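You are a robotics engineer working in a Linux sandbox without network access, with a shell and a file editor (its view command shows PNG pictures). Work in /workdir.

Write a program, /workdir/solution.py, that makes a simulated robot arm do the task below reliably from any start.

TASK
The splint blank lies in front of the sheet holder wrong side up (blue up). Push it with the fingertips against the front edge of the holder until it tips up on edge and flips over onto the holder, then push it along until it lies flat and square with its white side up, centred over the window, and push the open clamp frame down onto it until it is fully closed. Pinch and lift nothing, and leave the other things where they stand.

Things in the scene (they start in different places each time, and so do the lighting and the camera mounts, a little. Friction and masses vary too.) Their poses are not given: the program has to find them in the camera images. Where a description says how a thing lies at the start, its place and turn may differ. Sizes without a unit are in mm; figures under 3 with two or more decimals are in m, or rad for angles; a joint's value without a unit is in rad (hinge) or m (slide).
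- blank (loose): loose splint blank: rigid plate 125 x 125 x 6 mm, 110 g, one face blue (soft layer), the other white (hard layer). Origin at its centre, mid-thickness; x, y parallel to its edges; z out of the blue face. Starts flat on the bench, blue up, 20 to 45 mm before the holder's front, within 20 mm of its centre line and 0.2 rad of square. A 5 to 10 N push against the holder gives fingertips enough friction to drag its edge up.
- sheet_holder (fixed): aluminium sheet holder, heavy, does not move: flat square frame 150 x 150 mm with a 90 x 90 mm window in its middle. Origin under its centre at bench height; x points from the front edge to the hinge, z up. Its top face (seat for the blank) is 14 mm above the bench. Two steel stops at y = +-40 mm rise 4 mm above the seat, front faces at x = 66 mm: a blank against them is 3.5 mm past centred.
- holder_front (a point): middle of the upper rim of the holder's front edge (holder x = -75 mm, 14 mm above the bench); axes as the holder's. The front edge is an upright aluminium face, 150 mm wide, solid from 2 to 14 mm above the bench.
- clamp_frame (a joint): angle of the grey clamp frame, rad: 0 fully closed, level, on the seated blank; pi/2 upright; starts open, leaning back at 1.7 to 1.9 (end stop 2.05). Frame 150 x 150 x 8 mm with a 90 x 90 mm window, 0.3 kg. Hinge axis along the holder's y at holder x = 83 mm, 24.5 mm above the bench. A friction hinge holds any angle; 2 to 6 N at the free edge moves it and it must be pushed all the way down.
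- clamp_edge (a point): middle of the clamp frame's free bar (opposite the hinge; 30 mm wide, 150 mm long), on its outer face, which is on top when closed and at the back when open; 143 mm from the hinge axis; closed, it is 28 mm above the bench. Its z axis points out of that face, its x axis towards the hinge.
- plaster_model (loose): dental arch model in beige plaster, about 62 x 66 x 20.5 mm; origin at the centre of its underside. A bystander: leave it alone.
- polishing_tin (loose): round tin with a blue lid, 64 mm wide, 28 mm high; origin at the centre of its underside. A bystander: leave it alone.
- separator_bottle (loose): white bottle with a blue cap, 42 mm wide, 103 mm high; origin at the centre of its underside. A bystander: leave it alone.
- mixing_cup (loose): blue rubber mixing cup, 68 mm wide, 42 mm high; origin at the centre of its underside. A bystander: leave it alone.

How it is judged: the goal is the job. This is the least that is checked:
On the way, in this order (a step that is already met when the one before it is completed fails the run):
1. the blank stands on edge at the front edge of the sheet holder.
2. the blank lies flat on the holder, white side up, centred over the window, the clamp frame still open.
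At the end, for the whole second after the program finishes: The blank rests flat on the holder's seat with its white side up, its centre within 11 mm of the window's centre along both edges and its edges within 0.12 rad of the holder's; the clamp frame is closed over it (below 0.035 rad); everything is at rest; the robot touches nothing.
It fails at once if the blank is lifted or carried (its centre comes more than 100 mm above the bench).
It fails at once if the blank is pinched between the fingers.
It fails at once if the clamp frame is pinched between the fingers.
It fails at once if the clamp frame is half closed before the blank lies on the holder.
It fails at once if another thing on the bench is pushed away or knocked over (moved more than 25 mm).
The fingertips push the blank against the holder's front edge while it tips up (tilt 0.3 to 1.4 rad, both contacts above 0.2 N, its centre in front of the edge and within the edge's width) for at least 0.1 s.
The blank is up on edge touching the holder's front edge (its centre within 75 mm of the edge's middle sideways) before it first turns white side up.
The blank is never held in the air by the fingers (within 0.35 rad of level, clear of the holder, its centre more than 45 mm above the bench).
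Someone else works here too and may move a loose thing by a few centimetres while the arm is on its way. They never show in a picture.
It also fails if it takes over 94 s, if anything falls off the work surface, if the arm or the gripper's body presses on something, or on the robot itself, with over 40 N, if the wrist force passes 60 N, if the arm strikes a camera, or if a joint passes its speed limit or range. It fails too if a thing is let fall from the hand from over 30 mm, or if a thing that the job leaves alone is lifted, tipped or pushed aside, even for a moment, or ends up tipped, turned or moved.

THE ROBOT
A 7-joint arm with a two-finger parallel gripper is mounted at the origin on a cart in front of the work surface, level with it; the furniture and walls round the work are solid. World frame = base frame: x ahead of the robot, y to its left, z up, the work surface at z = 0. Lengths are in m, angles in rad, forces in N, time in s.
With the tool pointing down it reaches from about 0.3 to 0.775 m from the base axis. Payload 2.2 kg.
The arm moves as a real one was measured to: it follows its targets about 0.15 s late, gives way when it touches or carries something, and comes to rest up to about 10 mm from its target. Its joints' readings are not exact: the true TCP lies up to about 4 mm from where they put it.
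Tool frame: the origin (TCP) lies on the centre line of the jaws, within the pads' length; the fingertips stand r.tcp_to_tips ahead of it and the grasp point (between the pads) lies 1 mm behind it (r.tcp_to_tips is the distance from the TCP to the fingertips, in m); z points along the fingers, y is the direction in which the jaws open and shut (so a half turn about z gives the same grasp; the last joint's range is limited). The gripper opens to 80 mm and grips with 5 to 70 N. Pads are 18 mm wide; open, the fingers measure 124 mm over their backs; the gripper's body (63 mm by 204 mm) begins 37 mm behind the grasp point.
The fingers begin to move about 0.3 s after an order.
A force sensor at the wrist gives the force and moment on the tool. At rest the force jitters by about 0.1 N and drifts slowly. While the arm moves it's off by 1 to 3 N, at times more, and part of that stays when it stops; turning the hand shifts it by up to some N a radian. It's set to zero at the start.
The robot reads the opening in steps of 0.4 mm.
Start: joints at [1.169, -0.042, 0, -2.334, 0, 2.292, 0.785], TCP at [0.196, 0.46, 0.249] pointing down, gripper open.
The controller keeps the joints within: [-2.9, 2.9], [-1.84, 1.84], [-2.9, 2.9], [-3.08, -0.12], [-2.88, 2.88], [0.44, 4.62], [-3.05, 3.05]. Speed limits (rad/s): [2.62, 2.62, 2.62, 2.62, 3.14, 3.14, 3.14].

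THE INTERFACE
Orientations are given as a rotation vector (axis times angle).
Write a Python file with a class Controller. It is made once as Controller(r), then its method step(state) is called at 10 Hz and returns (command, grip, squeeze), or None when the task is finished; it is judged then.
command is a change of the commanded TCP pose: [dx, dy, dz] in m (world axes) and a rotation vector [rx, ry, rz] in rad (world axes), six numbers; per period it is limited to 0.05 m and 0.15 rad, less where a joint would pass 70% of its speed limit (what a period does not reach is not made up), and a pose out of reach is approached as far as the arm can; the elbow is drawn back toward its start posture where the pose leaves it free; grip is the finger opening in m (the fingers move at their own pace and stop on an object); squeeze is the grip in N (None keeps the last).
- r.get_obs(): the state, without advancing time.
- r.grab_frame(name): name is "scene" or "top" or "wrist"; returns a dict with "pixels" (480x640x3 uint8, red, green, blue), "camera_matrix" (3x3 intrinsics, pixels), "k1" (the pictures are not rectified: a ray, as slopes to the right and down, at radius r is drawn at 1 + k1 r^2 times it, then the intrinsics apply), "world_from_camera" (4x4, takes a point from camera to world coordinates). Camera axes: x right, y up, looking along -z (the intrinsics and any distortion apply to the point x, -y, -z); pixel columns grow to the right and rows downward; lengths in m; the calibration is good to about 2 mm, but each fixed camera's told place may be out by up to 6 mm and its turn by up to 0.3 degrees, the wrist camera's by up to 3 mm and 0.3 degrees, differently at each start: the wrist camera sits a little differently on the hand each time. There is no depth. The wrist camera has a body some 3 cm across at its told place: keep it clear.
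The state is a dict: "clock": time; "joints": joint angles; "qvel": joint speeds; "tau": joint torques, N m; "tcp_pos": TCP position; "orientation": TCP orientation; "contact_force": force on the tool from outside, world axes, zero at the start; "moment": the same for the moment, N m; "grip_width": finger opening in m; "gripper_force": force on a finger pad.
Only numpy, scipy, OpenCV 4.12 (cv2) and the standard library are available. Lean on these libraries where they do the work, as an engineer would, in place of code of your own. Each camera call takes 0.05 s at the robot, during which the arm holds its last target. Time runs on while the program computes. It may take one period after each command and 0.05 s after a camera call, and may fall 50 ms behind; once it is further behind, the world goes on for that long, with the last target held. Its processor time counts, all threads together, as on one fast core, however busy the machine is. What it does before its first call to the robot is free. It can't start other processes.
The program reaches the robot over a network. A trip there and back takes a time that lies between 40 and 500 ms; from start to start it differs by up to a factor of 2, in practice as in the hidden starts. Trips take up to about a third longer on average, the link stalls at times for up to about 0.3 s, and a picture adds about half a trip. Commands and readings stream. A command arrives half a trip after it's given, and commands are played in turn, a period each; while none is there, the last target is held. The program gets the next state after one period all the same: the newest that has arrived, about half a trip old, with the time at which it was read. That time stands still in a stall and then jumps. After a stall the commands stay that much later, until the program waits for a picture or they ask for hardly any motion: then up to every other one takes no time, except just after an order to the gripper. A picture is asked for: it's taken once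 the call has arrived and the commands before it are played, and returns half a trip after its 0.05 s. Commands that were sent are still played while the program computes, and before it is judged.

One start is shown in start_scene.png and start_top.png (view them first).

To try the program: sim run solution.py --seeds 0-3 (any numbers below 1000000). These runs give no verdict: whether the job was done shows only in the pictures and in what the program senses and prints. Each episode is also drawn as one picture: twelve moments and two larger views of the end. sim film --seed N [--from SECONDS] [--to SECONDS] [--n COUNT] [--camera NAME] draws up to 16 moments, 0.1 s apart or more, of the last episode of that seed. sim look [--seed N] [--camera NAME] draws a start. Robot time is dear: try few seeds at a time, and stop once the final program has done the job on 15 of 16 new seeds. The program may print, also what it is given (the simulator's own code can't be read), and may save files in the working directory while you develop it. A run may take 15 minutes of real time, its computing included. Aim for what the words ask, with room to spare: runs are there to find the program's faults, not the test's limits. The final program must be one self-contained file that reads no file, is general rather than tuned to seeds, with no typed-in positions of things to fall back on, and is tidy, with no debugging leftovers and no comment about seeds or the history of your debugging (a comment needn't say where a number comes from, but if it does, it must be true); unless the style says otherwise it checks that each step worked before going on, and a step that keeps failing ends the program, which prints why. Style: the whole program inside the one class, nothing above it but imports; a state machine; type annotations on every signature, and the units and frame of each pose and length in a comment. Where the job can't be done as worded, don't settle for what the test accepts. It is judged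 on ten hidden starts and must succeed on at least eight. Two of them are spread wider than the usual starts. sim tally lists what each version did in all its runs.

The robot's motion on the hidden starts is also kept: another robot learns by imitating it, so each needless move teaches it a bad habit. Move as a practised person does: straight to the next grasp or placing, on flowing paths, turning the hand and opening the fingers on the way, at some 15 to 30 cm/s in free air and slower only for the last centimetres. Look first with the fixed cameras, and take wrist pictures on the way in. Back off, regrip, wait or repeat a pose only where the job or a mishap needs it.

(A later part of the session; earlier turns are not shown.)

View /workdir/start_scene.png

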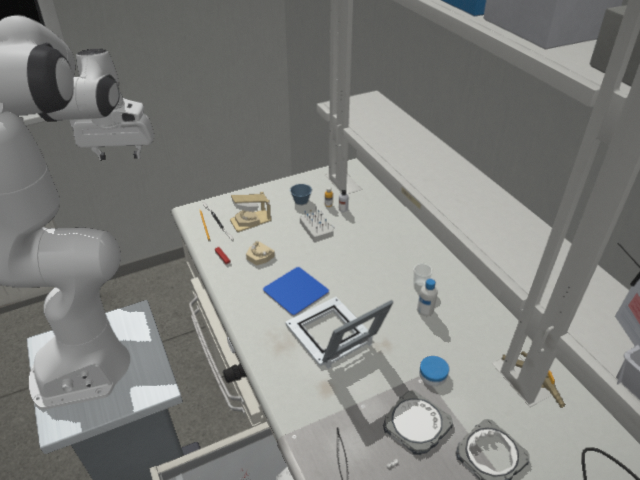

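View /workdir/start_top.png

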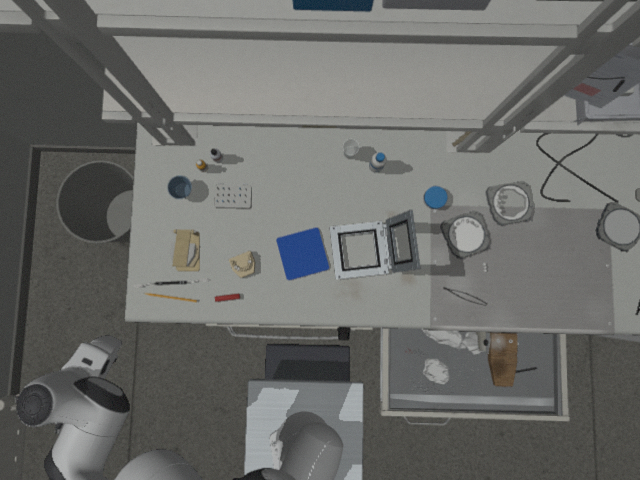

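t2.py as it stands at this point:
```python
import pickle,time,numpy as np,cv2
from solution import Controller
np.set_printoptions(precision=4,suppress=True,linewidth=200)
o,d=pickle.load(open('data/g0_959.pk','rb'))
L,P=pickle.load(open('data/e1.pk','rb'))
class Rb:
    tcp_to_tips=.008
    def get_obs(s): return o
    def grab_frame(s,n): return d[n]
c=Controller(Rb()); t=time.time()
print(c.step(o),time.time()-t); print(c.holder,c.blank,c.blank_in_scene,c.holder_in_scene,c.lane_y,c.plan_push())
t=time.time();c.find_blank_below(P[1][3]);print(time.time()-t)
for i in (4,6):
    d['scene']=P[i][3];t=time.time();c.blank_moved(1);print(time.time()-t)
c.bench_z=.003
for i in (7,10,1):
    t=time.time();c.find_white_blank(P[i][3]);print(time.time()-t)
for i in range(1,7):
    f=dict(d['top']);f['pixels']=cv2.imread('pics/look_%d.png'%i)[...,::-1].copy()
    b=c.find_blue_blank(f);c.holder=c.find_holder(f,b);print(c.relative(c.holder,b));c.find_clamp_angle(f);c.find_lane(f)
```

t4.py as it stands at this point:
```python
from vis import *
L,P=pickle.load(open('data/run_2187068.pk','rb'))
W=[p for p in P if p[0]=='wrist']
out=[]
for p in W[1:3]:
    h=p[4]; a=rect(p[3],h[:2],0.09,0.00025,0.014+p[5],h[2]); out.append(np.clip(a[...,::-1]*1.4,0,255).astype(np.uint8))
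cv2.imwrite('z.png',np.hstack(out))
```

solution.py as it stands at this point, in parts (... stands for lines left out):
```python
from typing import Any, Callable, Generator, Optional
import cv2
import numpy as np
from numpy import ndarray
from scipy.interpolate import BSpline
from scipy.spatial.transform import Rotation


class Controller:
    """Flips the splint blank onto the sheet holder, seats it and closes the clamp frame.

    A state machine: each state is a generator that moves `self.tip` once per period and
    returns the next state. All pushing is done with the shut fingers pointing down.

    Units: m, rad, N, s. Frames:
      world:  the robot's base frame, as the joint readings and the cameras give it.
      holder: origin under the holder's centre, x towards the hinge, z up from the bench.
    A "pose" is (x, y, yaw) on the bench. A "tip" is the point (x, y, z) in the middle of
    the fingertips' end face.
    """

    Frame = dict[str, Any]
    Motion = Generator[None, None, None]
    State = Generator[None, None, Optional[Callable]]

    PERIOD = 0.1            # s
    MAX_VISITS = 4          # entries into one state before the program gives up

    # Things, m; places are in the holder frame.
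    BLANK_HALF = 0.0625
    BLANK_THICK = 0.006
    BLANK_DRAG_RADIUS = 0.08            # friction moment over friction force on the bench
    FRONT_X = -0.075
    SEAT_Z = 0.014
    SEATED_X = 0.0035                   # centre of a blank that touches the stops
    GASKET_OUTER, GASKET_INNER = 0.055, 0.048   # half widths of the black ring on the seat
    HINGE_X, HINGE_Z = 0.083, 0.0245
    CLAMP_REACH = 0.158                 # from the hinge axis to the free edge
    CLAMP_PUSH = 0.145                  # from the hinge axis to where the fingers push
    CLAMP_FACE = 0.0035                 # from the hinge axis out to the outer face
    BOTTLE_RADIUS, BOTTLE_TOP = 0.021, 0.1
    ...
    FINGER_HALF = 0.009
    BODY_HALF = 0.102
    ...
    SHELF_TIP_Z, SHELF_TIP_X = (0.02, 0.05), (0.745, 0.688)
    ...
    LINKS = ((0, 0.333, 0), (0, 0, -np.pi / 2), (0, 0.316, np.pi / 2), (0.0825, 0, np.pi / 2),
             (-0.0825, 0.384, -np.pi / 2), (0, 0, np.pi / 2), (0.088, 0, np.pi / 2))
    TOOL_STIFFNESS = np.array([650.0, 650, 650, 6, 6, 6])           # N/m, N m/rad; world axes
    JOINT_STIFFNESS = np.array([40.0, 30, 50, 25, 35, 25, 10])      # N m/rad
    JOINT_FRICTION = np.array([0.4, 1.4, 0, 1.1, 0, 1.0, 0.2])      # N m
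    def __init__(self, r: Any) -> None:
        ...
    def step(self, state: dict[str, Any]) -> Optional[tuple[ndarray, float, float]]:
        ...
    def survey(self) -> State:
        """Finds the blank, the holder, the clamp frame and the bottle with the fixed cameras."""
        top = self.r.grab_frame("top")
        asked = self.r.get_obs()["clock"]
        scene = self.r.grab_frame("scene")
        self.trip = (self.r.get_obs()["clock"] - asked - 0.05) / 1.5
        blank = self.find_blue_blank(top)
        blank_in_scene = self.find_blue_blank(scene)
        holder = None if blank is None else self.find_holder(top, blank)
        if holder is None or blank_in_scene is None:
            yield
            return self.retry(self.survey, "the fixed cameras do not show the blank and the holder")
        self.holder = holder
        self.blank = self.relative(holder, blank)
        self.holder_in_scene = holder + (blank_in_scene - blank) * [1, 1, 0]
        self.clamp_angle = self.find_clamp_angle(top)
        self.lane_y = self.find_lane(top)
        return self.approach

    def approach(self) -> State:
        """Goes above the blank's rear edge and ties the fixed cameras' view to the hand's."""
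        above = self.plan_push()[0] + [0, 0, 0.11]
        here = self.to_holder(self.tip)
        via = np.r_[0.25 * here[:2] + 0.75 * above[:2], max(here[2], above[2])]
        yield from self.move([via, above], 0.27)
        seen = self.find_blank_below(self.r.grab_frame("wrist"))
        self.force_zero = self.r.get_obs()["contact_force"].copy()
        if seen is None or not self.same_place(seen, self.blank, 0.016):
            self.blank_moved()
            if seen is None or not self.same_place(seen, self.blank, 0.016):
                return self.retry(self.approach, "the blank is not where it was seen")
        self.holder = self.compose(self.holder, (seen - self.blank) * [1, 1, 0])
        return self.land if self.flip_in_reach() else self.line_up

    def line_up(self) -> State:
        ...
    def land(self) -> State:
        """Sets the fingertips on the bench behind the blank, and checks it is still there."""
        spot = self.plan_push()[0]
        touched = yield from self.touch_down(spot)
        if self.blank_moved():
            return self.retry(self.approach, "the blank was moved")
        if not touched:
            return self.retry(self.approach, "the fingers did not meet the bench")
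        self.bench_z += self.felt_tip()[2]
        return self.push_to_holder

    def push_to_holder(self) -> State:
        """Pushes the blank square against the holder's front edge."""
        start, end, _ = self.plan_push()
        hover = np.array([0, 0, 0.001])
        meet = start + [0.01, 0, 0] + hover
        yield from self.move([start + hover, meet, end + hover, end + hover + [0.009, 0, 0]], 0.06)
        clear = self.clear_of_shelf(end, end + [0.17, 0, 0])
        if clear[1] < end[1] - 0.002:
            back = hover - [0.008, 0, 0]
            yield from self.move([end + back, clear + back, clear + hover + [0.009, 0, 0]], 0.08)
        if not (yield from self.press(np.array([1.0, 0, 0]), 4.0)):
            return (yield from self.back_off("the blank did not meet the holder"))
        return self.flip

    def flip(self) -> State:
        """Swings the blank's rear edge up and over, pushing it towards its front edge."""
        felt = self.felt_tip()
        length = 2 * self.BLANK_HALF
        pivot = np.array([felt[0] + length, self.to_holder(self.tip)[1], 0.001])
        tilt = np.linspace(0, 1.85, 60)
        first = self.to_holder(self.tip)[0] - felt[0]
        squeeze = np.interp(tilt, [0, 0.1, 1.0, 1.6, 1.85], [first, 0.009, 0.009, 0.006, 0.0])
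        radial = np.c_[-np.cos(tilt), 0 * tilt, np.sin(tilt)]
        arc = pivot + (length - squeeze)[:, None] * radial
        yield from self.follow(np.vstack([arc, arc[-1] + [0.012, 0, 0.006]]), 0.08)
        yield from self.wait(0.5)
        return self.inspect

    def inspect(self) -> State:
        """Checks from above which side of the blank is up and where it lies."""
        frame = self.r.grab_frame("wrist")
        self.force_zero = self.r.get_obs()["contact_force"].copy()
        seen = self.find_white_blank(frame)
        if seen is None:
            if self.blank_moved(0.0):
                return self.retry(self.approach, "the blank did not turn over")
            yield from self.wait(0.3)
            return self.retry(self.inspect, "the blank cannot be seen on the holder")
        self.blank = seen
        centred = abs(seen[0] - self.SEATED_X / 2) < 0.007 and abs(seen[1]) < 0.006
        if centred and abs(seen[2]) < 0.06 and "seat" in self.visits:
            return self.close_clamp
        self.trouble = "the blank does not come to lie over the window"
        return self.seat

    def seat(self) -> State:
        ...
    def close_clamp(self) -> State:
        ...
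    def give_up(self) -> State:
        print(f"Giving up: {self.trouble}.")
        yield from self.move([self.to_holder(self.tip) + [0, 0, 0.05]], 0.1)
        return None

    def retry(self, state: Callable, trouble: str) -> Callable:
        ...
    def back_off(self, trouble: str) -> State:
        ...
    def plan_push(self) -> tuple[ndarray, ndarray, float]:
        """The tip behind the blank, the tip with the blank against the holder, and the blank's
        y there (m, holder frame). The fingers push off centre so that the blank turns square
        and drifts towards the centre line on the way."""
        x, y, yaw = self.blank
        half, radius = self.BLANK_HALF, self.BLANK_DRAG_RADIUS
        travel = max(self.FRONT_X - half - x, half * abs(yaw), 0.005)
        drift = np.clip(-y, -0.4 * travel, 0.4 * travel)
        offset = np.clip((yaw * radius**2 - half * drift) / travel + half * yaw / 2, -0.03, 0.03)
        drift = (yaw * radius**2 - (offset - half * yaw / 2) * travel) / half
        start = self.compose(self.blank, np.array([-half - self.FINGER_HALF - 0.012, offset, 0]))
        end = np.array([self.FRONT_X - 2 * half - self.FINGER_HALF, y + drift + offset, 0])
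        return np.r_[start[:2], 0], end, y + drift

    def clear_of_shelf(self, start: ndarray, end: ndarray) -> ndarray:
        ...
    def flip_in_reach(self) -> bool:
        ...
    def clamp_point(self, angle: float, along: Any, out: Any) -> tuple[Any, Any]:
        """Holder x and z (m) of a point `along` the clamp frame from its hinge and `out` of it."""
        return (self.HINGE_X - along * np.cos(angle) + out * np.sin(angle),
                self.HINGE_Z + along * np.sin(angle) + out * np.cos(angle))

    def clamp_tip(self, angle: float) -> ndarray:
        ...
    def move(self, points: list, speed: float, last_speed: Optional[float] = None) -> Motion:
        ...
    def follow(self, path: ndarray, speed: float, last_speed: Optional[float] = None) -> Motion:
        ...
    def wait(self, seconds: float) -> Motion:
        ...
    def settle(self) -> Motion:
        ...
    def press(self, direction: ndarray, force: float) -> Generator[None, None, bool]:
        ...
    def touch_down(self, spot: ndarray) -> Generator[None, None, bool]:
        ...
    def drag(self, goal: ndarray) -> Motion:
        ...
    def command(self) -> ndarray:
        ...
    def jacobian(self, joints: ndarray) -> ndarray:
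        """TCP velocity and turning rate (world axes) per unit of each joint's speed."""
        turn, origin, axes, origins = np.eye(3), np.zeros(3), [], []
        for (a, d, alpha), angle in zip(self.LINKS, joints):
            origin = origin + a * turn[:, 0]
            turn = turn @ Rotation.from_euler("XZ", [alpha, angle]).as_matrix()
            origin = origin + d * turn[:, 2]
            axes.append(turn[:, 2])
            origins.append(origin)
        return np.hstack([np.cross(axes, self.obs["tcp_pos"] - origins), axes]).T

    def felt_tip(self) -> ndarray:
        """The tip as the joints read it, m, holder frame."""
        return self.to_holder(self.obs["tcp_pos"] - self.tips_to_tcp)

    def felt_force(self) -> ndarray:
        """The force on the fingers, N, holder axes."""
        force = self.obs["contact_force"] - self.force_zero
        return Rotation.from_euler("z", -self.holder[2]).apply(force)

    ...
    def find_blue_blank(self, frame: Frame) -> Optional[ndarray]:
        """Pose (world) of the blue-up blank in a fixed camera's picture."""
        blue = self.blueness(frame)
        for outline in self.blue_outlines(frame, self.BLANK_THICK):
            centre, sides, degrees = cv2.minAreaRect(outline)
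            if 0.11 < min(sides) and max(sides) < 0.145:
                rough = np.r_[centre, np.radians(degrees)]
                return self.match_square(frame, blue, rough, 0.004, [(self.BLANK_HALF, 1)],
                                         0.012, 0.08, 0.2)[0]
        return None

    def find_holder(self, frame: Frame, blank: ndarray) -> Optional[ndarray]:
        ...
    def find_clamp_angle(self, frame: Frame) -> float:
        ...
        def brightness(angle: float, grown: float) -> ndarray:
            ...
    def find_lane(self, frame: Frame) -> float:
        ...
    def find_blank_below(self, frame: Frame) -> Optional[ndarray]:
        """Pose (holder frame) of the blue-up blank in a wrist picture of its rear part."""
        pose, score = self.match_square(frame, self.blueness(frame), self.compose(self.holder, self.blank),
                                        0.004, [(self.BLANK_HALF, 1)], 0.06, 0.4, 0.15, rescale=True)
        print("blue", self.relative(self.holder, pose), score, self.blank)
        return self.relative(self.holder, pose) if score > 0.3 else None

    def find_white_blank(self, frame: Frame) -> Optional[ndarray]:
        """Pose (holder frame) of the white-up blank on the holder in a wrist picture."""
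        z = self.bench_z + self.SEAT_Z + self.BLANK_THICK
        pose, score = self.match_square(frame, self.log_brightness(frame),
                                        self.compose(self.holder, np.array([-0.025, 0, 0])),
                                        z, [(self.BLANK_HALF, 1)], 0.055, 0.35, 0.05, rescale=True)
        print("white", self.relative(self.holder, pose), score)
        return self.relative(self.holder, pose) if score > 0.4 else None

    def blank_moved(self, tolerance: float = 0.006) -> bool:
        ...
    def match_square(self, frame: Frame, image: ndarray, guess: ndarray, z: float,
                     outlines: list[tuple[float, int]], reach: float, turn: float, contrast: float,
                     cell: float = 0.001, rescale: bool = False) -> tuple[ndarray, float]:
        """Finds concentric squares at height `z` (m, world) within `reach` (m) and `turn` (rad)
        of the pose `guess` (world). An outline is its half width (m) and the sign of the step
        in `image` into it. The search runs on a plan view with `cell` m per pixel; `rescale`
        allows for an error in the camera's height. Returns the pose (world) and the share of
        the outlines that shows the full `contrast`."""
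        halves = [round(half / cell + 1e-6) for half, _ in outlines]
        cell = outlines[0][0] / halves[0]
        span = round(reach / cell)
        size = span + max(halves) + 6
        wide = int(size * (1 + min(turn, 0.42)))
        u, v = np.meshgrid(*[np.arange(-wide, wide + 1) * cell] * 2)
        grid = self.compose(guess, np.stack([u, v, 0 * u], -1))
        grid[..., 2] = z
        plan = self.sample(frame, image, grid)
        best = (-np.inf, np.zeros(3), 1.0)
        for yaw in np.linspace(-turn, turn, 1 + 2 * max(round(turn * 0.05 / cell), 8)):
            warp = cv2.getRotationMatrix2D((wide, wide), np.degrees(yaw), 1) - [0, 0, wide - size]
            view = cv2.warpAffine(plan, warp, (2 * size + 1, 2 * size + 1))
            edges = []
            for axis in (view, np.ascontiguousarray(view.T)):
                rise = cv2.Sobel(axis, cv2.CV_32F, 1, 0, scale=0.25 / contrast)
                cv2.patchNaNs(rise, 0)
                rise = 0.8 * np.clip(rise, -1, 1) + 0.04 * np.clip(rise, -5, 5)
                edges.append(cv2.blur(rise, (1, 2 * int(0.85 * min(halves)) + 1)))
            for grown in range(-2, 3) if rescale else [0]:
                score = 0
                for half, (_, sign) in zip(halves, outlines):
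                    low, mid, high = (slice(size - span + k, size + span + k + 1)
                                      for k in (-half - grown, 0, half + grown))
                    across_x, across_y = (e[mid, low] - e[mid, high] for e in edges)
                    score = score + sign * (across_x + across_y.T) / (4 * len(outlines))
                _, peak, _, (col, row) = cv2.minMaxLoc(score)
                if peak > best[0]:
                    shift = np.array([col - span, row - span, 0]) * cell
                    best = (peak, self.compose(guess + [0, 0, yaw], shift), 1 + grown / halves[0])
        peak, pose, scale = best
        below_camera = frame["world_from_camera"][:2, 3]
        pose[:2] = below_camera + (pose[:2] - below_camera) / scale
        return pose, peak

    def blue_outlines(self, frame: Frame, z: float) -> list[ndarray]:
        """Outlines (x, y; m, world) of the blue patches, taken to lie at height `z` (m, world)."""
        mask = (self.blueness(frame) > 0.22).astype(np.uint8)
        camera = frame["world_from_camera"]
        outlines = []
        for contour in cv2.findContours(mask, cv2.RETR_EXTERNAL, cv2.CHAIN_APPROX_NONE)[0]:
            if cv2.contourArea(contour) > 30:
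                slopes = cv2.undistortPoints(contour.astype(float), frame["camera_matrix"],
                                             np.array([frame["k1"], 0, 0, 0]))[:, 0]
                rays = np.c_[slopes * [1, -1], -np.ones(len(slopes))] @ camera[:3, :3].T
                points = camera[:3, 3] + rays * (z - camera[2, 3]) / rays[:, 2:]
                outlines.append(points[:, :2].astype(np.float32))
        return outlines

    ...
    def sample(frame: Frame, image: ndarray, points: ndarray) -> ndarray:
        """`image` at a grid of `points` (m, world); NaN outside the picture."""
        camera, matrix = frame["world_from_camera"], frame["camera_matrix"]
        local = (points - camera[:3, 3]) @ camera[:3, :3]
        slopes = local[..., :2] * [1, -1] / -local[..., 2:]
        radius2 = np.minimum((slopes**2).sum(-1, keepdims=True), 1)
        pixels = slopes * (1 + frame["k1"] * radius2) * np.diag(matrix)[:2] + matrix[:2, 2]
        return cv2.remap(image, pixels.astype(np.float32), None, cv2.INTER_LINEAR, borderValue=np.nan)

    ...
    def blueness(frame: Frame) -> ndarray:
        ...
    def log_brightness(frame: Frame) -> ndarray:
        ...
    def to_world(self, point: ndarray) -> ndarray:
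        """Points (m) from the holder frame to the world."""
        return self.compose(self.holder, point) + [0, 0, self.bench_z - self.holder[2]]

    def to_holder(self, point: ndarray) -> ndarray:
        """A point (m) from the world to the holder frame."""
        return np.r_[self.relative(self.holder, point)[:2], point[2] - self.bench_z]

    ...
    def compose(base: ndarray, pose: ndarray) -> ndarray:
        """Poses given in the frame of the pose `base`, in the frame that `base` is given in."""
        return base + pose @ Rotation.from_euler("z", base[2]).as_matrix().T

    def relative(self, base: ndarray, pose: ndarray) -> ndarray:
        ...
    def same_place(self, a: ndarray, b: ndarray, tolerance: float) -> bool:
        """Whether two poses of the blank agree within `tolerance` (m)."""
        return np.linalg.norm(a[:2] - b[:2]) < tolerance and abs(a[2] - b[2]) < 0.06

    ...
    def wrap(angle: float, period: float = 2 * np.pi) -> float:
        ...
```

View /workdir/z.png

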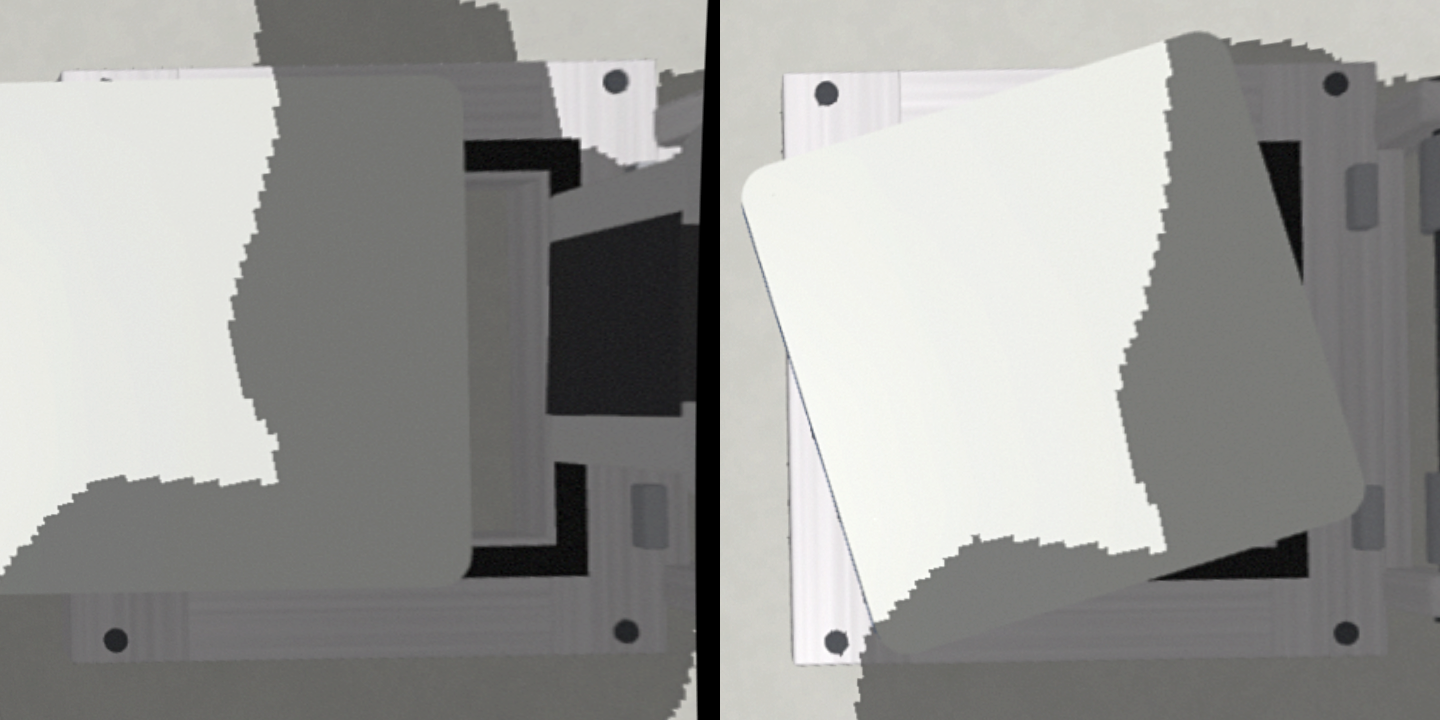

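```bash
cd /workdir; cat > solution.py <<'E'
from typing import Any, Callable, Generator, Optional

import cv2
import numpy as np
from numpy import ndarray
from scipy.interpolate import BSpline
from scipy.spatial.transform import Rotation, Slerp


class Controller:
    """Flips the splint blank onto the sheet holder, seats it and closes the clamp frame.

    A state machine: each state is a generator that yields once per period and returns the
    next state. The fingers stay shut throughout, so nothing can come between them.

        survey > approach > (line_up) > land > push_to_holder > flip > inspect > seat
               > inspect > close_clamp

    Units: m, rad, N, s. Frames:
      world:  the robot's base frame, as the joint readings and the cameras give it.
      holder: origin under the holder's centre, x towards the hinge, z up from the bench.
    A "pose" is (x, y, yaw) on the bench. A "tip" is the point (x, y, z) in the middle of
    the shut fingers' end face.
    """

    Frame = dict[str, Any]
    Motion = Generator[None, None, None]
    Check = Generator[None, None, bool]
    State = Generator[None, None, Optional[Callable]]

    PERIOD = 0.1            # s
    MAX_VISITS = 5          # entries into one state before the program gives up
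    TURN_RATE = 0.7         # rad/s, of the hand

    # Things, m; places are in the holder frame.
    BLANK_HALF = 0.0625
    BLANK_THICK = 0.006
    BLANK_DRAG_RADIUS = 0.058           # friction moment of the sliding blank over its friction force
    FRONT_X = -0.075
    SEAT_Z = 0.014
    SEATED_X = 0.0035                   # centre of a blank that touches the stops
    GASKET_OUTER, GASKET_INNER = 0.055, 0.048   # half widths of the black ring on the seat
    SCREWS = np.array([[1, 1], [1, -1], [-1, -1], [-1, 1]]) * [0.0647, 0.0696]
    HINGE_X, HINGE_Z = 0.083, 0.0245
    CLAMP_REACH = 0.158                 # from the hinge axis to the free edge
    CLAMP_PUSH = 0.145                  # from the hinge axis to where the fingers push
    CLAMP_FACE = 0.0035                 # from the hinge axis out to the outer face
    BOTTLE_RADIUS, BOTTLE_TOP = 0.021, 0.1

    # Hand, m from its centre line: along the holder's x, and along its y.
    FINGER_HALF_X, FINGER_HALF_Y = 0.009, 0.010
    BODY_HALF_Y = 0.102

    # The shelf over the back of the bench limits the tip's world x (m) by the tip's world z (m):
    # low down, the hand's body passes under it.
    SHELF_TIP_Z, SHELF_TIP_X = (0.025, 0.05), (0.745, 0.688)

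    # Arm: modified Denavit-Hartenberg rows (a in m, d in m, alpha in rad) and a model of
    # its compliance and dry friction, estimated from its tracking error.
    LINKS = ((0, 0.333, 0), (0, 0, -np.pi / 2), (0, 0.316, np.pi / 2), (0.0825, 0, np.pi / 2),
             (-0.0825, 0.384, -np.pi / 2), (0, 0, np.pi / 2), (0.088, 0, np.pi / 2))
    TOOL_STIFFNESS = np.array([650.0, 650, 650, 6, 6, 6])           # N/m, N m/rad; world axes
    JOINT_STIFFNESS = np.array([40.0, 30, 50, 25, 35, 25, 10])      # N m/rad
    JOINT_FRICTION = np.array([0.4, 1.4, 0, 1.1, 0, 1.0, 0.2])      # N m

    def __init__(self, r: Any) -> None:
        self.r = r
        self.obs: dict[str, Any] = r.get_obs()
        # Wanted tip (m) and hand orientation, now and a period ago, and the TCP target sent; world.
        self.turn = self.last_turn = self.sent_turn = Rotation.from_rotvec(self.obs["orientation"])
        self.sent_tcp = self.obs["tcp_pos"].copy()
        self.tip = self.last_tip = self.sent_tcp + self.turn.apply([0, 0, r.tcp_to_tips])
        self.slip = np.zeros(7)         # direction in which each joint last turned, -1 to 1
        self.force_zero = np.zeros(3)   # N, world: the wrist's reading in free air
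        self.trip = 0.0                 # s: network round trip

        self.holder = np.zeros(3)           # pose, world
        self.holder_in_scene = np.zeros(3)  # pose, world, as the scene camera places it
        self.bench_z = 0.0                  # m, world: tip height read on touching the bench
        self.blank = np.zeros(3)            # pose, holder frame
        self.clamp_angle = 0.0              # rad
        self.bottle_side = 0.0              # sign of the bottle's holder y; 0 if it is well clear

        self.trouble = ""
        self.visits: dict[str, int] = {}
        self.running = self.survey()

    def step(self, state: dict[str, Any]) -> Optional[tuple[ndarray, float, float]]:
        self.obs = state
        while True:
            try:
                next(self.running)
                return self.command(), 0.0, 5.0
            except StopIteration as ended:
                following = ended.value
            if following is None:
                return None
            name = following.__name__
            self.visits[name] = self.visits.get(name, 0) + 1
            self.running = following() if self.visits[name] <= self.MAX_VISITS else self.give_up()

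    # ---------------------------------------------------------------- states

    def survey(self) -> State:
        """Finds the blank, the holder, the clamp frame and the bottle with the fixed cameras."""
        top = self.r.grab_frame("top")
        asked = self.r.get_obs()["clock"]
        scene = self.r.grab_frame("scene")
        self.trip = np.clip((self.r.get_obs()["clock"] - asked - 0.05) / 1.5, 0.04, 0.7)
        blank, blank_in_scene = self.find_blue_blank(top), self.find_blue_blank(scene)
        holder = None if blank is None else self.find_holder(top, blank)
        if holder is None or blank_in_scene is None:
            return self.retry(self.survey, "the fixed cameras do not show the blank and the holder")
        self.holder = holder
        self.holder_in_scene = holder + (blank_in_scene - blank) * [1, 1, 0]
        self.blank = self.relative(holder, blank)
        self.clamp_angle = self.find_clamp_angle(top, 1.5)
        self.bottle_side = self.find_bottle_side(top)
        yield
        return self.approach

    def approach(self) -> State:
        """Goes above the blank's rear edge and ties the fixed cameras' view to the hand's."""
        here, above = self.wanted_tip(), self.plan_push()[0] + [0, 0, 0.11]
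        share = 0.75 if here[2] > above[2] else 0.0     # keep high on the way in; rise first if low
        via = np.r_[here[:2] + share * (above - here)[:2], max(here[2], above[2])]
        yield from self.move([via, above], 0.27)
        seen = self.find_blank_below(self.r.grab_frame("wrist"))
        if seen is None or not self.same_place(seen, self.blank, 0.011):
            self.blank_moved()
            if seen is None or not self.same_place(seen, self.blank, 0.02):
                return self.retry(self.approach, "the blank is not where it was seen")
        self.holder = self.compose(self.holder, (seen - self.blank) * [1, 1, 0])
        return self.land if self.can_flip() else self.line_up

    def line_up(self) -> State:
        """Slides a blank that lies far to one side back in front of the holder."""
        goal = np.array([min(self.blank[0], self.FRONT_X - self.BLANK_HALF - 0.03), 0.0, 0.0])
        goal = self.clear_of_shelf(goal, 0.02)
        spot = yield from self.slide(goal, self.BLANK_THICK, 0.003, 0.0)
        self.blank[:2] = goal[:2]
        yield from self.move([spot + [0, 0, 0.04], self.plan_push()[0] + [0, 0, 0.04]], 0.18)
        self.blank_moved(0.0)
        return self.land if self.can_flip() else self.retry(self.line_up, "the blank lies too far aside")

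    def land(self) -> State:
        """Sets the fingertips on the bench behind the blank, and checks that it is still there."""
        spot = self.plan_push()[0]
        yield from self.move(self.descent(spot) + [spot - [0, 0, 0.004]], 0.18, slow=(0.012, 0.04))
        if self.blank_moved():
            return self.retry(self.approach, "the blank was moved")
        if not (yield from self.press([0, 0, -1], 2.5, waited=self.trip)):
            return self.retry(self.approach, "the fingers did not meet the bench")
        if abs(self.felt_tip()[2] + self.bench_z) > 0.009:
            return self.retry(self.approach, "the fingers came down on something")
        self.bench_z += self.felt_tip()[2]
        return self.push_to_holder

    def push_to_holder(self) -> State:
        """Pushes the blank square against the holder's front edge."""
        start, end = (tip + [0, 0, 0.001] for tip in self.plan_push()[:2])
        firm = np.array([0.009, 0, 0])      # m: target beyond the contact, for about 7 N
        yield from self.move([start, start + [0.01, 0, 0], end, end + firm], 0.06)
        clear = self.clear_of_shelf(end)
        if abs(clear[1] - end[1]) > 0.003:
            yield from self.move([end - firm, clear - firm, clear + firm], 0.08)
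        pressed = yield from self.press([1, 0, 0], 4.5)
        if pressed and abs(self.felt_tip()[0] - end[0]) < 0.018:
            return self.flip
        yield from self.move([self.wanted_tip() + [-0.025, 0, 0.04]], 0.15)
        self.blank_moved()
        return self.retry(self.approach, "the blank did not come to lie against the holder")

    def flip(self) -> State:
        """Swings the blank's rear edge up and over, pushing it towards its front edge."""
        length, here, felt = 2 * self.BLANK_HALF, self.wanted_tip(), self.felt_tip()
        pivot = np.array([felt[0] + length, here[1], here[2]])
        tilt = np.linspace(0, 1.85, 60)
        inset = np.interp(tilt, [0, 0.1, 1.65, 1.85], [here[0] - felt[0], 0.010, 0.009, 0.003])
        arc = pivot + (length - inset)[:, None] * np.c_[-np.cos(tilt), 0 * tilt, np.sin(tilt)]
        yield from self.follow(np.vstack([arc, arc[-1] + [0.012, 0, 0.012]]), 0.09, slow=(0.075, 0.06))
        yield from self.wait(0.3)
        return self.inspect

    def inspect(self) -> State:
        """Checks from above which side of the blank is up and how it lies on the holder."""
        frame = self.r.grab_frame("wrist")
        self.force_zero = self.r.get_obs()["contact_force"].copy()
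        self.refine_holder(frame)
        seen = self.find_white_blank(frame)
        if seen is None:
            if self.blank_moved(0.0):
                return self.retry(self.approach, "the blank did not turn over")
            yield from self.move([[-0.02, 0, 0.16]], 0.15)
            return self.retry(self.inspect, "the blank cannot be seen on the holder")
        self.blank = seen
        if abs(seen[0] - self.SEATED_X / 2) < 0.006 and abs(seen[1]) < 0.0065 and abs(seen[2]) < 0.06:
            return self.close_clamp
        return self.retry(self.seat, "the blank is not over the window") if "seat" in self.visits else self.seat

    def seat(self) -> State:
        """Slides the blank along the holder, to the centre line and square against the stops."""
        top = self.SEAT_Z + self.BLANK_THICK
        spot = yield from self.slide(np.array([self.SEATED_X, 0, 0]), top, 0.011, 0.35 * self.bottle_side)
        yield from self.move([spot + [-0.008, 0, 0.05], [0, 0, 0.15]], 0.22)
        return self.inspect

    def close_clamp(self) -> State:
        """Reaches over the clamp frame, swings it down onto the blank and lifts the hand."""
        y = -0.03 * self.bottle_side
        x, z = self.clamp_point(np.linspace(self.clamp_angle, 0, 50), self.CLAMP_PUSH, self.CLAMP_FACE)
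        arc = np.c_[x + self.FINGER_HALF_X, np.full(50, y), z]
        edge_x, edge_z = self.clamp_point(self.clamp_angle, self.CLAMP_REACH, self.CLAMP_FACE)
        behind, over = max(edge_x, x[0]) + self.FINGER_HALF_X + 0.022, edge_z + 0.04
        here = self.wanted_tip()
        reach = self.curve([[here[0], here[1], over], [behind, y, over], [behind, y, z[0]], arc[3]])
        path = np.vstack([reach, arc[4:], arc[-1] - [0, 0, 0.011]])
        yield from self.follow(path, 0.15, slow=(0.035, 0.05))
        pressed = yield from self.press([0, 0, -1], 9.0)
        gap = self.felt_tip()[2] - z[-1]
        if gap > 0.0025:
            pressed = yield from self.press([0, 0, -1], 16.0)
            gap = self.felt_tip()[2] - z[-1]
        print("gap", gap, pressed, self.felt_force())
        yield from self.move([self.wanted_tip() + [-0.01, 0, 0.1]], 0.2)
        if pressed and abs(gap) < 0.0035:
            print("Done: the blank is seated white side up and the clamp frame is closed.")
            return None
        self.clamp_angle = self.find_clamp_angle(self.r.grab_frame("scene"), 0.0)
        return self.retry(self.close_clamp, "the clamp frame did not close")

    def give_up(self) -> State:
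        print(f"Giving up: {self.trouble}.")
        if "approach" in self.visits:
            yield from self.move([self.wanted_tip() + [0, 0, 0.05]], 0.1)
        return None

    def retry(self, state: Callable, trouble: str) -> Callable:
        print(f"Setback: {trouble}.")
        self.trouble = trouble
        return state

    # ---------------------------------------------------------------- planning

    def plan_push(self) -> tuple[ndarray, ndarray, float]:
        """The tip behind the blank, the tip with the blank against the holder, and the blank's
        y there (m, holder frame). The fingers push off centre, so that the blank turns square
        and drifts towards the centre line on the way (quasi-static pushing without slip)."""
        x, y, yaw = self.blank
        half, squaring = self.BLANK_HALF, yaw * self.BLANK_DRAG_RADIUS**2
        travel = max(self.FRONT_X - half - x, half * abs(yaw), 0.005)
        drift = np.clip(-y, -0.3 * travel, 0.3 * travel)
        offset = np.clip((squaring - half * drift) / travel + half * yaw / 2, -0.025, 0.025)
        drift = (squaring - (offset - half * yaw / 2) * travel) / half
        start = self.compose(self.blank, np.array([-half - self.FINGER_HALF_X - 0.012, offset, 0]))
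        end = np.array([self.FRONT_X - 2 * half - self.FINGER_HALF_X, y + drift + offset, 0])
        return np.r_[start[:2], 0], end, y + drift

    def can_flip(self) -> bool:
        """Whether the push leaves the blank near enough to the centre line, and to the robot."""
        start, end, y = self.plan_push()
        return (abs(y) < 0.026 and abs(self.clear_of_shelf(end)[1] - y) < 0.042
                and self.to_world(start)[0] < self.SHELF_TIP_X[0] + 0.005)

    def clear_of_shelf(self, tip: ndarray, allowance: float = 0.0) -> ndarray:
        """`tip` (m, holder frame), moved along y until the hand can swing up from there over the
        holder's front, give or take `allowance` (m)."""
        swing = self.to_world(np.array([tip, [self.FRONT_X / 2, tip[1], 0]]))
        excess = max(swing[:, 0].max() - self.SHELF_TIP_X[1] - allowance, 0)
        return tip + [0, excess * np.sin(self.holder[2]), 0]

    def descent(self, spot: ndarray) -> list[ndarray]:
        """Points (tips, holder frame) for a curve that comes down on `spot` from above."""
        height = self.wanted_tip()[2] - spot[2]
        return [spot + [0, 0, 0.5 * height], spot + [0, 0, 0.2 * height]]

    def clamp_point(self, angle: Any, along: Any, out: Any) -> tuple[Any, Any]:
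        """Holder x and z (m) of a point `along` the clamp frame from its hinge and `out` of it."""
        return (self.HINGE_X - along * np.cos(angle) + out * np.sin(angle),
                self.HINGE_Z + along * np.sin(angle) + out * np.cos(angle))

    # ---------------------------------------------------------------- motion

    def slide(self, goal: ndarray, top: float, beyond: float, lean: float) -> Generator[None, None, ndarray]:
        """Puts the fingertips on the blank's upper face (`top` m high) and pushes it along to the
        pose `goal`, with the target `beyond` m further on. Returns the last tip; holder frame.
        Pushed beside the line through its centre, the blank turns square on the way."""
        shift = (goal - self.blank) * [1, 1, 0]
        travel = max(np.linalg.norm(shift), 0.005)
        beside = np.clip(self.blank[2] * self.BLANK_DRAG_RADIUS**2 / travel, -0.02, 0.02)
        hold = beside * np.array([-shift[1], shift[0], 0]) / travel
        hold += self.FINGER_HALF_Y * np.array([0, np.sign(lean), abs(np.sin(lean))])
        start = np.r_[self.blank[:2], top] + hold
        end = start + shift + (beyond * np.array([1, 0, 0]) if top > self.SEAT_Z else beyond * shift / travel)
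        firm = np.array([0, 0, 0.006])      # m: target below the contact, for about 7 N
        yield from self.move(self.descent(start) + [start - firm], 0.2, slow=(0.012, 0.04), lean=lean)
        yield from self.wait(0.1)
        yield from self.move([end - firm], 0.06, lean=lean)
        yield from self.wait(0.2)
        return end

    def curve(self, points: list) -> ndarray:
        """A smooth path from the wanted tip, rounding `points`, to the last one; m, holder frame."""
        control = [self.wanted_tip(), *(self.to_holder(self.within_room(np.array(p))) for p in points)]
        degree = min(2, len(points))
        knots = np.r_[[0] * degree, np.linspace(0, 1, len(control) - degree + 1), [1] * degree]
        return BSpline(knots, np.array(control), degree)(np.linspace(0, 1, 80))

    def within_room(self, tips: ndarray) -> ndarray:
        """`tips` (m, holder frame) in the world, drawn back where the hand would meet the shelf."""
        tips = self.to_world(tips)
        tips[..., 0] = np.minimum(tips[..., 0], np.interp(tips[..., 2], self.SHELF_TIP_Z, self.SHELF_TIP_X))
        return tips

    def move(self, points: list, speed: float, slow: tuple[float, float] = (0, 0), lean: float = 0.0) -> Motion:
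        yield from self.follow(self.curve(points), speed, slow, lean)

    def follow(self, path: ndarray, speed: float, slow: tuple[float, float] = (0, 0), lean: float = 0.0) -> Motion:
        """Runs along `path` (tips, holder frame) at `speed` (m/s), over its last `slow[0]` m at
        `slow[1]` m/s. On the way the hand turns square to the holder, its camera behind the
        fingers, pointing down but for a `lean` (rad) about the holder's x."""
        path = self.within_room(path)
        length = np.r_[0, np.cumsum(np.linalg.norm(np.diff(path, axis=0), axis=1))]
        total, accel = max(length[-1], 1e-4), max(2.0 * speed, 0.2)
        marks = np.linspace(0, total, 200)
        middle = (marks[1:] + marks[:-1]) / 2
        speeds = np.minimum(np.sqrt(2 * accel * np.minimum(middle, total - middle)), speed)
        if slow[1]:
            braking = np.sqrt(slow[1]**2 + 2 * accel * np.maximum(total - slow[0] - middle, 0))
            speeds = np.minimum(speeds, braking)
        times = np.r_[0, np.cumsum(np.diff(marks) / speeds)]
        goal = Rotation.from_euler("xz", [np.pi - lean, self.holder[2] + np.pi])
        turning = Slerp([0, 1], Rotation.concatenate([self.turn, goal]))
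        duration = max(times[-1], (goal * self.turn.inv()).magnitude() / self.TURN_RATE)
        for t in np.linspace(0, times[-1], int(np.ceil(duration / self.PERIOD)) + 1)[1:]:
            done = np.interp(t, times, marks)
            self.tip = np.array([np.interp(done, length, axis) for axis in path.T])
            self.turn = turning(done / total)
            yield

    def wait(self, seconds: float) -> Motion:
        for _ in range(round(seconds / self.PERIOD)):
            yield

    def settle(self, waited: float) -> Motion:
        """Holds the target until the readings show the arm at rest, `waited` s after its last move."""
        yield from self.wait(self.trip + 0.1 - waited)
        for _ in range(15):
            before = self.obs
            yield
            elapsed = self.obs["clock"] - before["clock"]
            if np.linalg.norm(self.obs["tcp_pos"] - before["tcp_pos"]) < 0.006 * elapsed:
                return

    def press(self, direction: list[float], force: float, waited: float = 0.0) -> Check:
        """Goes on along `direction` (holder frame) until it meets `force` (N); False if it doesn't."""
        for attempt in range(5):
            yield from self.settle(0.0 if attempt else waited)
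            missing = force + self.felt_force() @ direction
            if missing <= 0:
                return True
            further = min((missing + 1.0) / self.TOOL_STIFFNESS[0], 0.008)
            yield from self.move([self.wanted_tip() + further * np.array(direction)], 0.04)
        return False

    def command(self) -> ndarray:
        """The change of TCP target for the wanted tip and orientation. The target leads by the
        deflection that it takes to overcome the friction of the joints that have to turn."""
        jacobian = self.jacobian(self.obs["joints"])
        motion = np.r_[self.tip - self.last_tip, (self.turn * self.last_turn.inv()).as_rotvec()]
        self.last_tip, self.last_turn = self.tip, self.turn
        free = [0, 1, 3, 4, 5, 6]       # the arm's controller keeps the third joint near zero
        turns = np.linalg.lstsq(jacobian[:, free], motion, rcond=0.01)[0]
        self.slip[free] = np.clip(self.slip[free] + np.clip(turns / 0.002, -0.7, 0.7), -1, 1)
        stiffness = jacobian.T * self.TOOL_STIFFNESS @ jacobian + np.diag(self.JOINT_STIFFNESS)
        lead = jacobian @ np.linalg.solve(stiffness, self.JOINT_FRICTION * self.slip)
        tcp = self.tip - self.turn.apply([0, 0, self.r.tcp_to_tips]) + lead[:3]
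        turn = Rotation.from_rotvec(lead[3:]) * self.turn
        change = np.r_[tcp - self.sent_tcp, (turn * self.sent_turn.inv()).as_rotvec()]
        self.sent_tcp, self.sent_turn = tcp, turn
        return change

    def jacobian(self, joints: ndarray) -> ndarray:
        """TCP velocity and turning rate (world axes) per unit of each joint's speed."""
        turn, origin, axes, origins = np.eye(3), np.zeros(3), [], []
        for (a, d, alpha), angle in zip(self.LINKS, joints):
            origin = origin + a * turn[:, 0]
            turn = turn @ Rotation.from_euler("XZ", [alpha, angle]).as_matrix()
            origin = origin + d * turn[:, 2]
            axes.append(turn[:, 2])
            origins.append(origin)
        return np.hstack([np.cross(axes, self.obs["tcp_pos"] - origins), axes]).T

    def wanted_tip(self) -> ndarray:
        """The tip that the arm is sent to, m, holder frame."""
        return self.to_holder(self.tip)

    def felt_tip(self) -> ndarray:
        """The tip as the joints read it, m, holder frame."""
        ahead = Rotation.from_rotvec(self.obs["orientation"]).apply([0, 0, self.r.tcp_to_tips])
        return self.to_holder(self.obs["tcp_pos"] + ahead)

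    def felt_force(self) -> ndarray:
        """The force on the fingers, N, holder axes."""
        return Rotation.from_euler("z", -self.holder[2]).apply(self.obs["contact_force"] - self.force_zero)

    # ---------------------------------------------------------------- vision

    def find_blue_blank(self, frame: Frame) -> Optional[ndarray]:
        """Pose (world) of the blue-up blank in a fixed camera's picture."""
        blue = self.blueness(frame)
        for outline in self.blue_outlines(frame, blue, self.BLANK_THICK):
            centre, sides, degrees = cv2.minAreaRect(outline)
            if 0.1 < min(sides) and max(sides) < 0.15:
                rough = np.r_[centre, np.radians(degrees)]
                return self.match_square(frame, blue, rough, 0.004, [(self.BLANK_HALF, 1)], 0.014, 0.08, 0.2)[0]
        return None

    def find_holder(self, frame: Frame, blank: ndarray) -> Optional[ndarray]:
        """Pose (world) of the holder: the black ring that faces the blank (pose, world)."""
        ring = [(self.GASKET_OUTER, -1), (self.GASKET_INNER, 1)]
        shade = self.log_brightness(frame)
        pose, _ = self.match_square(frame, shade, blank, self.SEAT_Z, ring, 0.25, np.pi / 4, 0.3, cell=0.0025)
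        pose, score = self.match_square(frame, shade, pose, self.SEAT_Z, ring, 0.008, 0.06, 0.3)
        away = np.arctan2(pose[1] - blank[1], pose[0] - blank[0])
        pose[2] = away + self.wrap_square(pose[2] - away)
        print("holder", pose, score)
        return pose if score > 0.35 else None

    def refine_holder(self, frame: Frame) -> None:
        """Corrects the holder's pose by the dark screws in its corners, if a wrist picture shows three."""
        shade, cell, span = self.log_brightness(frame), 0.0005, 36
        disc = np.pad(cv2.getStructuringElement(cv2.MORPH_ELLIPSE, (13, 13)), 3).astype(np.float32)
        expected, found = [], []
        for screw in self.SCREWS:
            centre = self.compose(self.holder, np.r_[screw, 0])
            patch = self.plan_view(frame, shade, centre, self.bench_z + self.SEAT_Z, span, cell)
            patch = np.nan_to_num(patch, nan=float(shade.mean()))
            _, score, _, corner = cv2.minMaxLoc(cv2.matchTemplate(patch, -disc, cv2.TM_CCOEFF_NORMED))
            if score > 0.65:
                expected.append(screw)
                found.append(screw + (np.array(corner) + len(disc) // 2 - span) * cell)
        if len(found) < 3:
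            print("screws", len(found))
            return
        fit, good = cv2.estimateAffinePartial2D(np.array(expected) * 1000, np.array(found) * 1000,
                                                ransacReprojThreshold=2.0)
        if fit is not None and good.sum() >= 3:
            pose = self.compose(self.holder, np.r_[fit[:, 2] / 1000, np.arctan2(fit[1, 0], fit[0, 0])])
            old = self.holder
            self.holder = self.true_to_size(frame, pose, np.hypot(*fit[:, 0]))
            print("screws", good.sum(), self.relative(old, self.holder), np.hypot(*fit[:, 0]))

    def find_clamp_angle(self, frame: Frame, least: float) -> float:
        """The angle (rad, above `least`) at which the clamp frame's outline fits a dark thing's."""
        shade, run = self.log_brightness(frame), np.linspace(0.1, 0.9, 12)
        angles = np.arange(least, 2.1, 0.01)[:, None]

        def brightness(grown: float) -> ndarray:
            along = np.r_[run, run, np.full(12, 1 + grown / self.CLAMP_REACH)] * self.CLAMP_REACH
            x, z = self.clamp_point(angles, along, self.CLAMP_FACE + grown)
            y = np.r_[np.repeat([0.075 + grown, -0.075 - grown], 12), 0.15 * (run - 0.5)]
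            return self.sample(frame, shade, self.to_world(np.stack([x, y + 0 * x, z], -1)))

        fits = np.nan_to_num(np.clip(brightness(0.003) - brightness(-0.003), -0.3, 0.3)).mean(1)
        print("clamp", angles[np.argmax(fits)], max(fits))
        return float(angles[np.argmax(fits), 0])

    def find_bottle_side(self, frame: Frame) -> float:
        """Sign of the holder y of the bottle's blue cap; 0 if the hand's body passes well clear."""
        for outline in self.blue_outlines(frame, self.blueness(frame), self.BOTTLE_TOP):
            centre, radius = cv2.minEnclosingCircle(outline)
            x, y, _ = self.to_holder(np.r_[centre, 0])
            if 0.008 < radius < self.BOTTLE_RADIUS: print("bottle", x, y, radius)
            if (0.008 < radius < self.BOTTLE_RADIUS and -0.18 < x < 0.11
                    and abs(y) < self.BODY_HALF_Y + self.BOTTLE_RADIUS + 0.055):
                return float(np.sign(y))
        return 0.0

    def find_blank_below(self, frame: Frame) -> Optional[ndarray]:
        """Pose (holder frame) of the blue-up blank in a wrist picture of its rear part."""
        pose, score = self.match_square(frame, self.blueness(frame), self.compose(self.holder, self.blank),
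                                        0.004, [(self.BLANK_HALF, 1)], 0.06, 0.35, 0.15, rescale=True)
        print("blue", self.relative(self.holder, pose), score, self.blank)
        return self.relative(self.holder, pose) if score > 0.25 else None

    def find_white_blank(self, frame: Frame) -> Optional[ndarray]:
        """Pose (holder frame) of the white-up blank on the holder in a wrist picture."""
        guess = self.compose(self.holder, np.array([-0.03, 0, 0]))
        pose, score = self.match_square(frame, self.log_brightness(frame), guess,
                                        self.bench_z + self.SEAT_Z + self.BLANK_THICK,
                                        [(self.BLANK_HALF, 1)], 0.05, 0.35, 0.05, rescale=True)
        print("white", self.relative(self.holder, pose), score)
        return self.relative(self.holder, pose) if score > 0.35 else None

    def blank_moved(self, tolerance: float = 0.006) -> bool:
        """Looks with the scene camera and takes the blue-up blank's new pose if it has moved by
        `tolerance` (m)."""
        pose = self.find_blue_blank(self.r.grab_frame("scene"))
        if pose is None:
            return False
        pose = self.relative(self.holder_in_scene, pose)
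        print("scene", pose, self.blank)
        moved = not self.same_place(pose, self.blank, tolerance)
        if moved:
            self.blank = pose
        return moved

    def match_square(self, frame: Frame, image: ndarray, guess: ndarray, z: float,
                     outlines: list[tuple[float, int]], reach: float, turn: float, contrast: float,
                     cell: float = 0.001, rescale: bool = False) -> tuple[ndarray, float]:
        """Finds concentric squares at height `z` (m, world) within `reach` (m) and `turn` (rad)
        of the pose `guess` (world). An outline is its half width (m) and the sign of the step
        in `image` into it. The search runs on a plan view with `cell` m per pixel; `rescale`
        allows for an error in the camera's height. Returns the pose (world) and the share of
        the outlines that shows the full `contrast`."""
        halves = [round(half / cell) for half, _ in outlines]
        cell = outlines[0][0] / halves[0]
        span = round(reach / cell)
        size = span + max(halves) + 4
        wide = int(size * (1 + min(turn, 0.2)))
        plan = self.plan_view(frame, image, guess, z, wide, cell)
        best = (-np.inf, np.zeros(3), 1.0)
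        for yaw in np.linspace(-turn, turn, 1 + 2 * max(round(turn * 0.045 / cell), 8)):
            warp = cv2.getRotationMatrix2D((wide, wide), np.degrees(yaw), 1) - [0, 0, wide - size]
            view = cv2.warpAffine(plan, warp, (2 * size + 1, 2 * size + 1), borderValue=np.nan)
            edges = []
            for turned in (view, cv2.transpose(view)):
                rise = cv2.patchNaNs(cv2.Sobel(turned, cv2.CV_32F, 1, 0, scale=0.25 / contrast), 0)
                rise = 0.8 * np.clip(rise, -1, 1) + 0.04 * np.clip(rise, -5, 5)
                edges.append(cv2.blur(rise, (1, 2 * int(0.85 * min(halves)) + 1)))
            for grown in range(-2, 3) if rescale else [0]:
                score = -0.01 * abs(grown)
                for half, (_, sign) in zip(halves, outlines):
                    low, mid, high = (slice(size - span + k, size + span + k + 1)
                                      for k in (-half - grown, 0, half + grown))
                    across_x, across_y = (edge[mid, low] - edge[mid, high] for edge in edges)
                    score = score + sign * (across_x + across_y.T) / (4 * len(outlines))
                _, peak, _, (col, row) = cv2.minMaxLoc(score)
                if peak > best[0]:
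                    shift = np.array([col - span, row - span, 0]) * cell
                    best = (peak, self.compose(guess + [0, 0, yaw], shift), 1 + grown / halves[0])
        return self.true_to_size(frame, best[1], best[2]), best[0]

    @staticmethod
    def true_to_size(frame: Frame, pose: ndarray, scale: float) -> ndarray:
        """The pose (world) of a thing that looks `scale` times its size at `pose`."""
        below_camera = frame["world_from_camera"][:2, 3]
        return np.r_[below_camera + (pose[:2] - below_camera) / scale, pose[2]]

    def plan_view(self, frame: Frame, image: ndarray, pose: ndarray, z: float, span: int, cell: float) -> ndarray:
        """`image` on the plane at height `z` (m, world), `span` cells of `cell` m each way from
        `pose` (world); columns run along its x and rows along its y."""
        x, y = np.meshgrid(*[np.arange(-span, span + 1) * cell] * 2)
        return self.sample(frame, image, self.compose(pose, np.stack([x, y, 0 * x + z - pose[2]], -1)))

    @staticmethod
    def sample(frame: Frame, image: ndarray, points: ndarray) -> ndarray:
        """`image` at a grid of `points` (m, world); NaN outside the picture."""
        camera, matrix = frame["world_from_camera"], frame["camera_matrix"]
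        right, up, back = np.moveaxis((points - camera[:3, 3]) @ camera[:3, :3], -1, 0)
        u, v = right / -back, up / back
        stretch = 1 + frame["k1"] * np.minimum(u * u + v * v, 1)
        cols, rows = u * stretch * matrix[0, 0] + matrix[0, 2], v * stretch * matrix[1, 1] + matrix[1, 2]
        return cv2.remap(image, np.float32(cols), np.float32(rows), cv2.INTER_LINEAR, borderValue=np.nan)

    @staticmethod
    def blue_outlines(frame: Frame, blue: ndarray, z: float) -> list[ndarray]:
        """Outlines (x, y; m, world) of the blue patches, taken to lie at height `z` (m, world)."""
        camera, outlines = frame["world_from_camera"], []
        for contour in cv2.findContours(np.uint8(blue > 0.22), cv2.RETR_EXTERNAL, cv2.CHAIN_APPROX_NONE)[0]:
            if cv2.contourArea(contour) > 25:
                slopes = cv2.undistortPoints(contour.astype(float), frame["camera_matrix"],
                                             np.array([frame["k1"], 0, 0, 0]))[:, 0]
                rays = np.c_[slopes * [1, -1], -np.ones(len(slopes))] @ camera[:3, :3].T
                points = camera[:3, 3] + rays * (z - camera[2, 3]) / rays[:, 2:]
                outlines.append(np.float32(points[:, :2]))
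        return outlines

    @staticmethod
    def blueness(frame: Frame) -> ndarray:
        red, _, blue = cv2.split(np.float32(frame["pixels"]))
        return (blue - red) / (blue + red + 20)

    @staticmethod
    def log_brightness(frame: Frame) -> ndarray:
        grey = cv2.cvtColor(np.float32(frame["pixels"]), cv2.COLOR_RGB2GRAY)
        return cv2.log(cv2.GaussianBlur(grey, (0, 0), 0.7) + 10)

    # ---------------------------------------------------------------- geometry

    def to_world(self, points: ndarray) -> ndarray:
        """Points (m) from the holder frame to the world."""
        return self.compose(self.holder, points) + [0, 0, self.bench_z - self.holder[2]]

    def to_holder(self, point: ndarray) -> ndarray:
        """A point (m) from the world to the holder frame."""
        return np.r_[self.relative(self.holder, point)[:2], point[2] - self.bench_z]

    @staticmethod
    def compose(base: ndarray, poses: ndarray) -> ndarray:
        """Poses given in the frame of the pose `base`, in the frame that `base` is given in."""
        return base + poses @ Rotation.from_euler("z", base[2]).as_matrix().T

    def relative(self, base: ndarray, pose: ndarray) -> ndarray:
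        """The `pose` of a square thing in the frame of the pose `base`."""
        local = Rotation.from_euler("z", -base[2]).apply(pose - base)
        return np.r_[local[:2], self.wrap_square(local[2])]

    @staticmethod
    def wrap_square(angle: float) -> float:
        """`angle` (rad) less the quarter turns that a square does not show."""
        return (angle + np.pi / 4) % (np.pi / 2) - np.pi / 4

    @staticmethod
    def same_place(a: ndarray, b: ndarray, tolerance: float) -> bool:
        """Whether two poses of the blank agree within `tolerance` (m)."""
        return np.linalg.norm(a[:2] - b[:2]) < tolerance and abs(a[2] - b[2]) < 0.06
E
sed -i 's/s.sent_pos/s.sent_tcp/' tail.py
cat > t2.py <<'E'
import pickle,time,numpy as np,cv2
from solution import Controller
from scipy.spatial.transform import Rotation as R
np.set_printoptions(precision=4,suppress=True,linewidth=200)
o,d=pickle.load(open('data/g0_959.pk','rb'))
L,P=pickle.load(open('data/run_2187068.pk','rb'))
class Rb:
    tcp_to_tips=.008
    def get_obs(s): return o
    def grab_frame(s,n): return d[n]
c=Controller(Rb()); t=time.time()
print(c.step(o),time.time()-t); print(c.holder,c.blank,c.bottle_side,c.plan_push(),c.can_flip())
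c.find_clamp_angle(d['scene'],0)
W=[p for p in P if p[0]=='wrist']
t=time.time();c.find_blank_below(W[0][3]);print(time.time()-t)
for p in W[1:]:
    c.holder=p[4];c.bench_z=p[5];t=time.time();c.refine_holder(p[3]);c.find_white_blank(p[3]);print(time.time()-t)
c.holder=np.array([0,0,-np.pi/2]);g=R.from_euler("xz", [np.pi - .35, c.holder[2] + np.pi]).as_matrix();print(g)
E
OMP_NUM_THREADS=1 python3 t2.py
```

```text
holder [ 0.6496 -0.1167 -1.7695] 0.7463210225105286
clamp [1.75] 0.17118482
bottle 0.04063057378306868 0.12629338844949328 0.011307022534310818
(array([0., 0., 0., 0., 0., 0.]), 0.0, 5.0) 1.468320608139038
[ 0.6496 -0.1167 -1.7695] [-0.1622  0.0172  0.0897] 1.0 (array([-0.2476,  0.0346,  0.    ]), array([-0.209 ,  0.0382,  0.    ]), np.float64(0.013216508235357171)) True
clamp [1.7] 0.1073732
blue [-0.1586  0.0162  0.0897] 0.66526198387146 [-0.1622  0.0172  0.0897]
0.15228748321533203
screws 3 [ 0.003  -0.0001  0.0201] 0.9865617364060126
white [-0.0421  0.0071  0.    ] 0.7987013459205627
0.1504509449005127
screws 4 [ 0.0027 -0.0003  0.0208] 0.9853414159635365
white [-0.0101  0.0049  0.2844] 0.7291444540023804
0.14227533340454102
screws 4 [ 0.0027 -0.0003  0.0208] 0.9853414159635365
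white [-0.0073  0.0063  0.3063] 0.720735490322113
0.13572335243225098
screws 4 [ 0.0027 -0.0003  0.0208] 0.9853414159635365
white [-0.0076  0.0073  0.3063] 0.7185304164886475
0.15011858940124512
[[ 0.      0.9394  0.3429]
 [ 1.     -0.     -0.    ]
 [ 0.      0.3429 -0.9394]]
```

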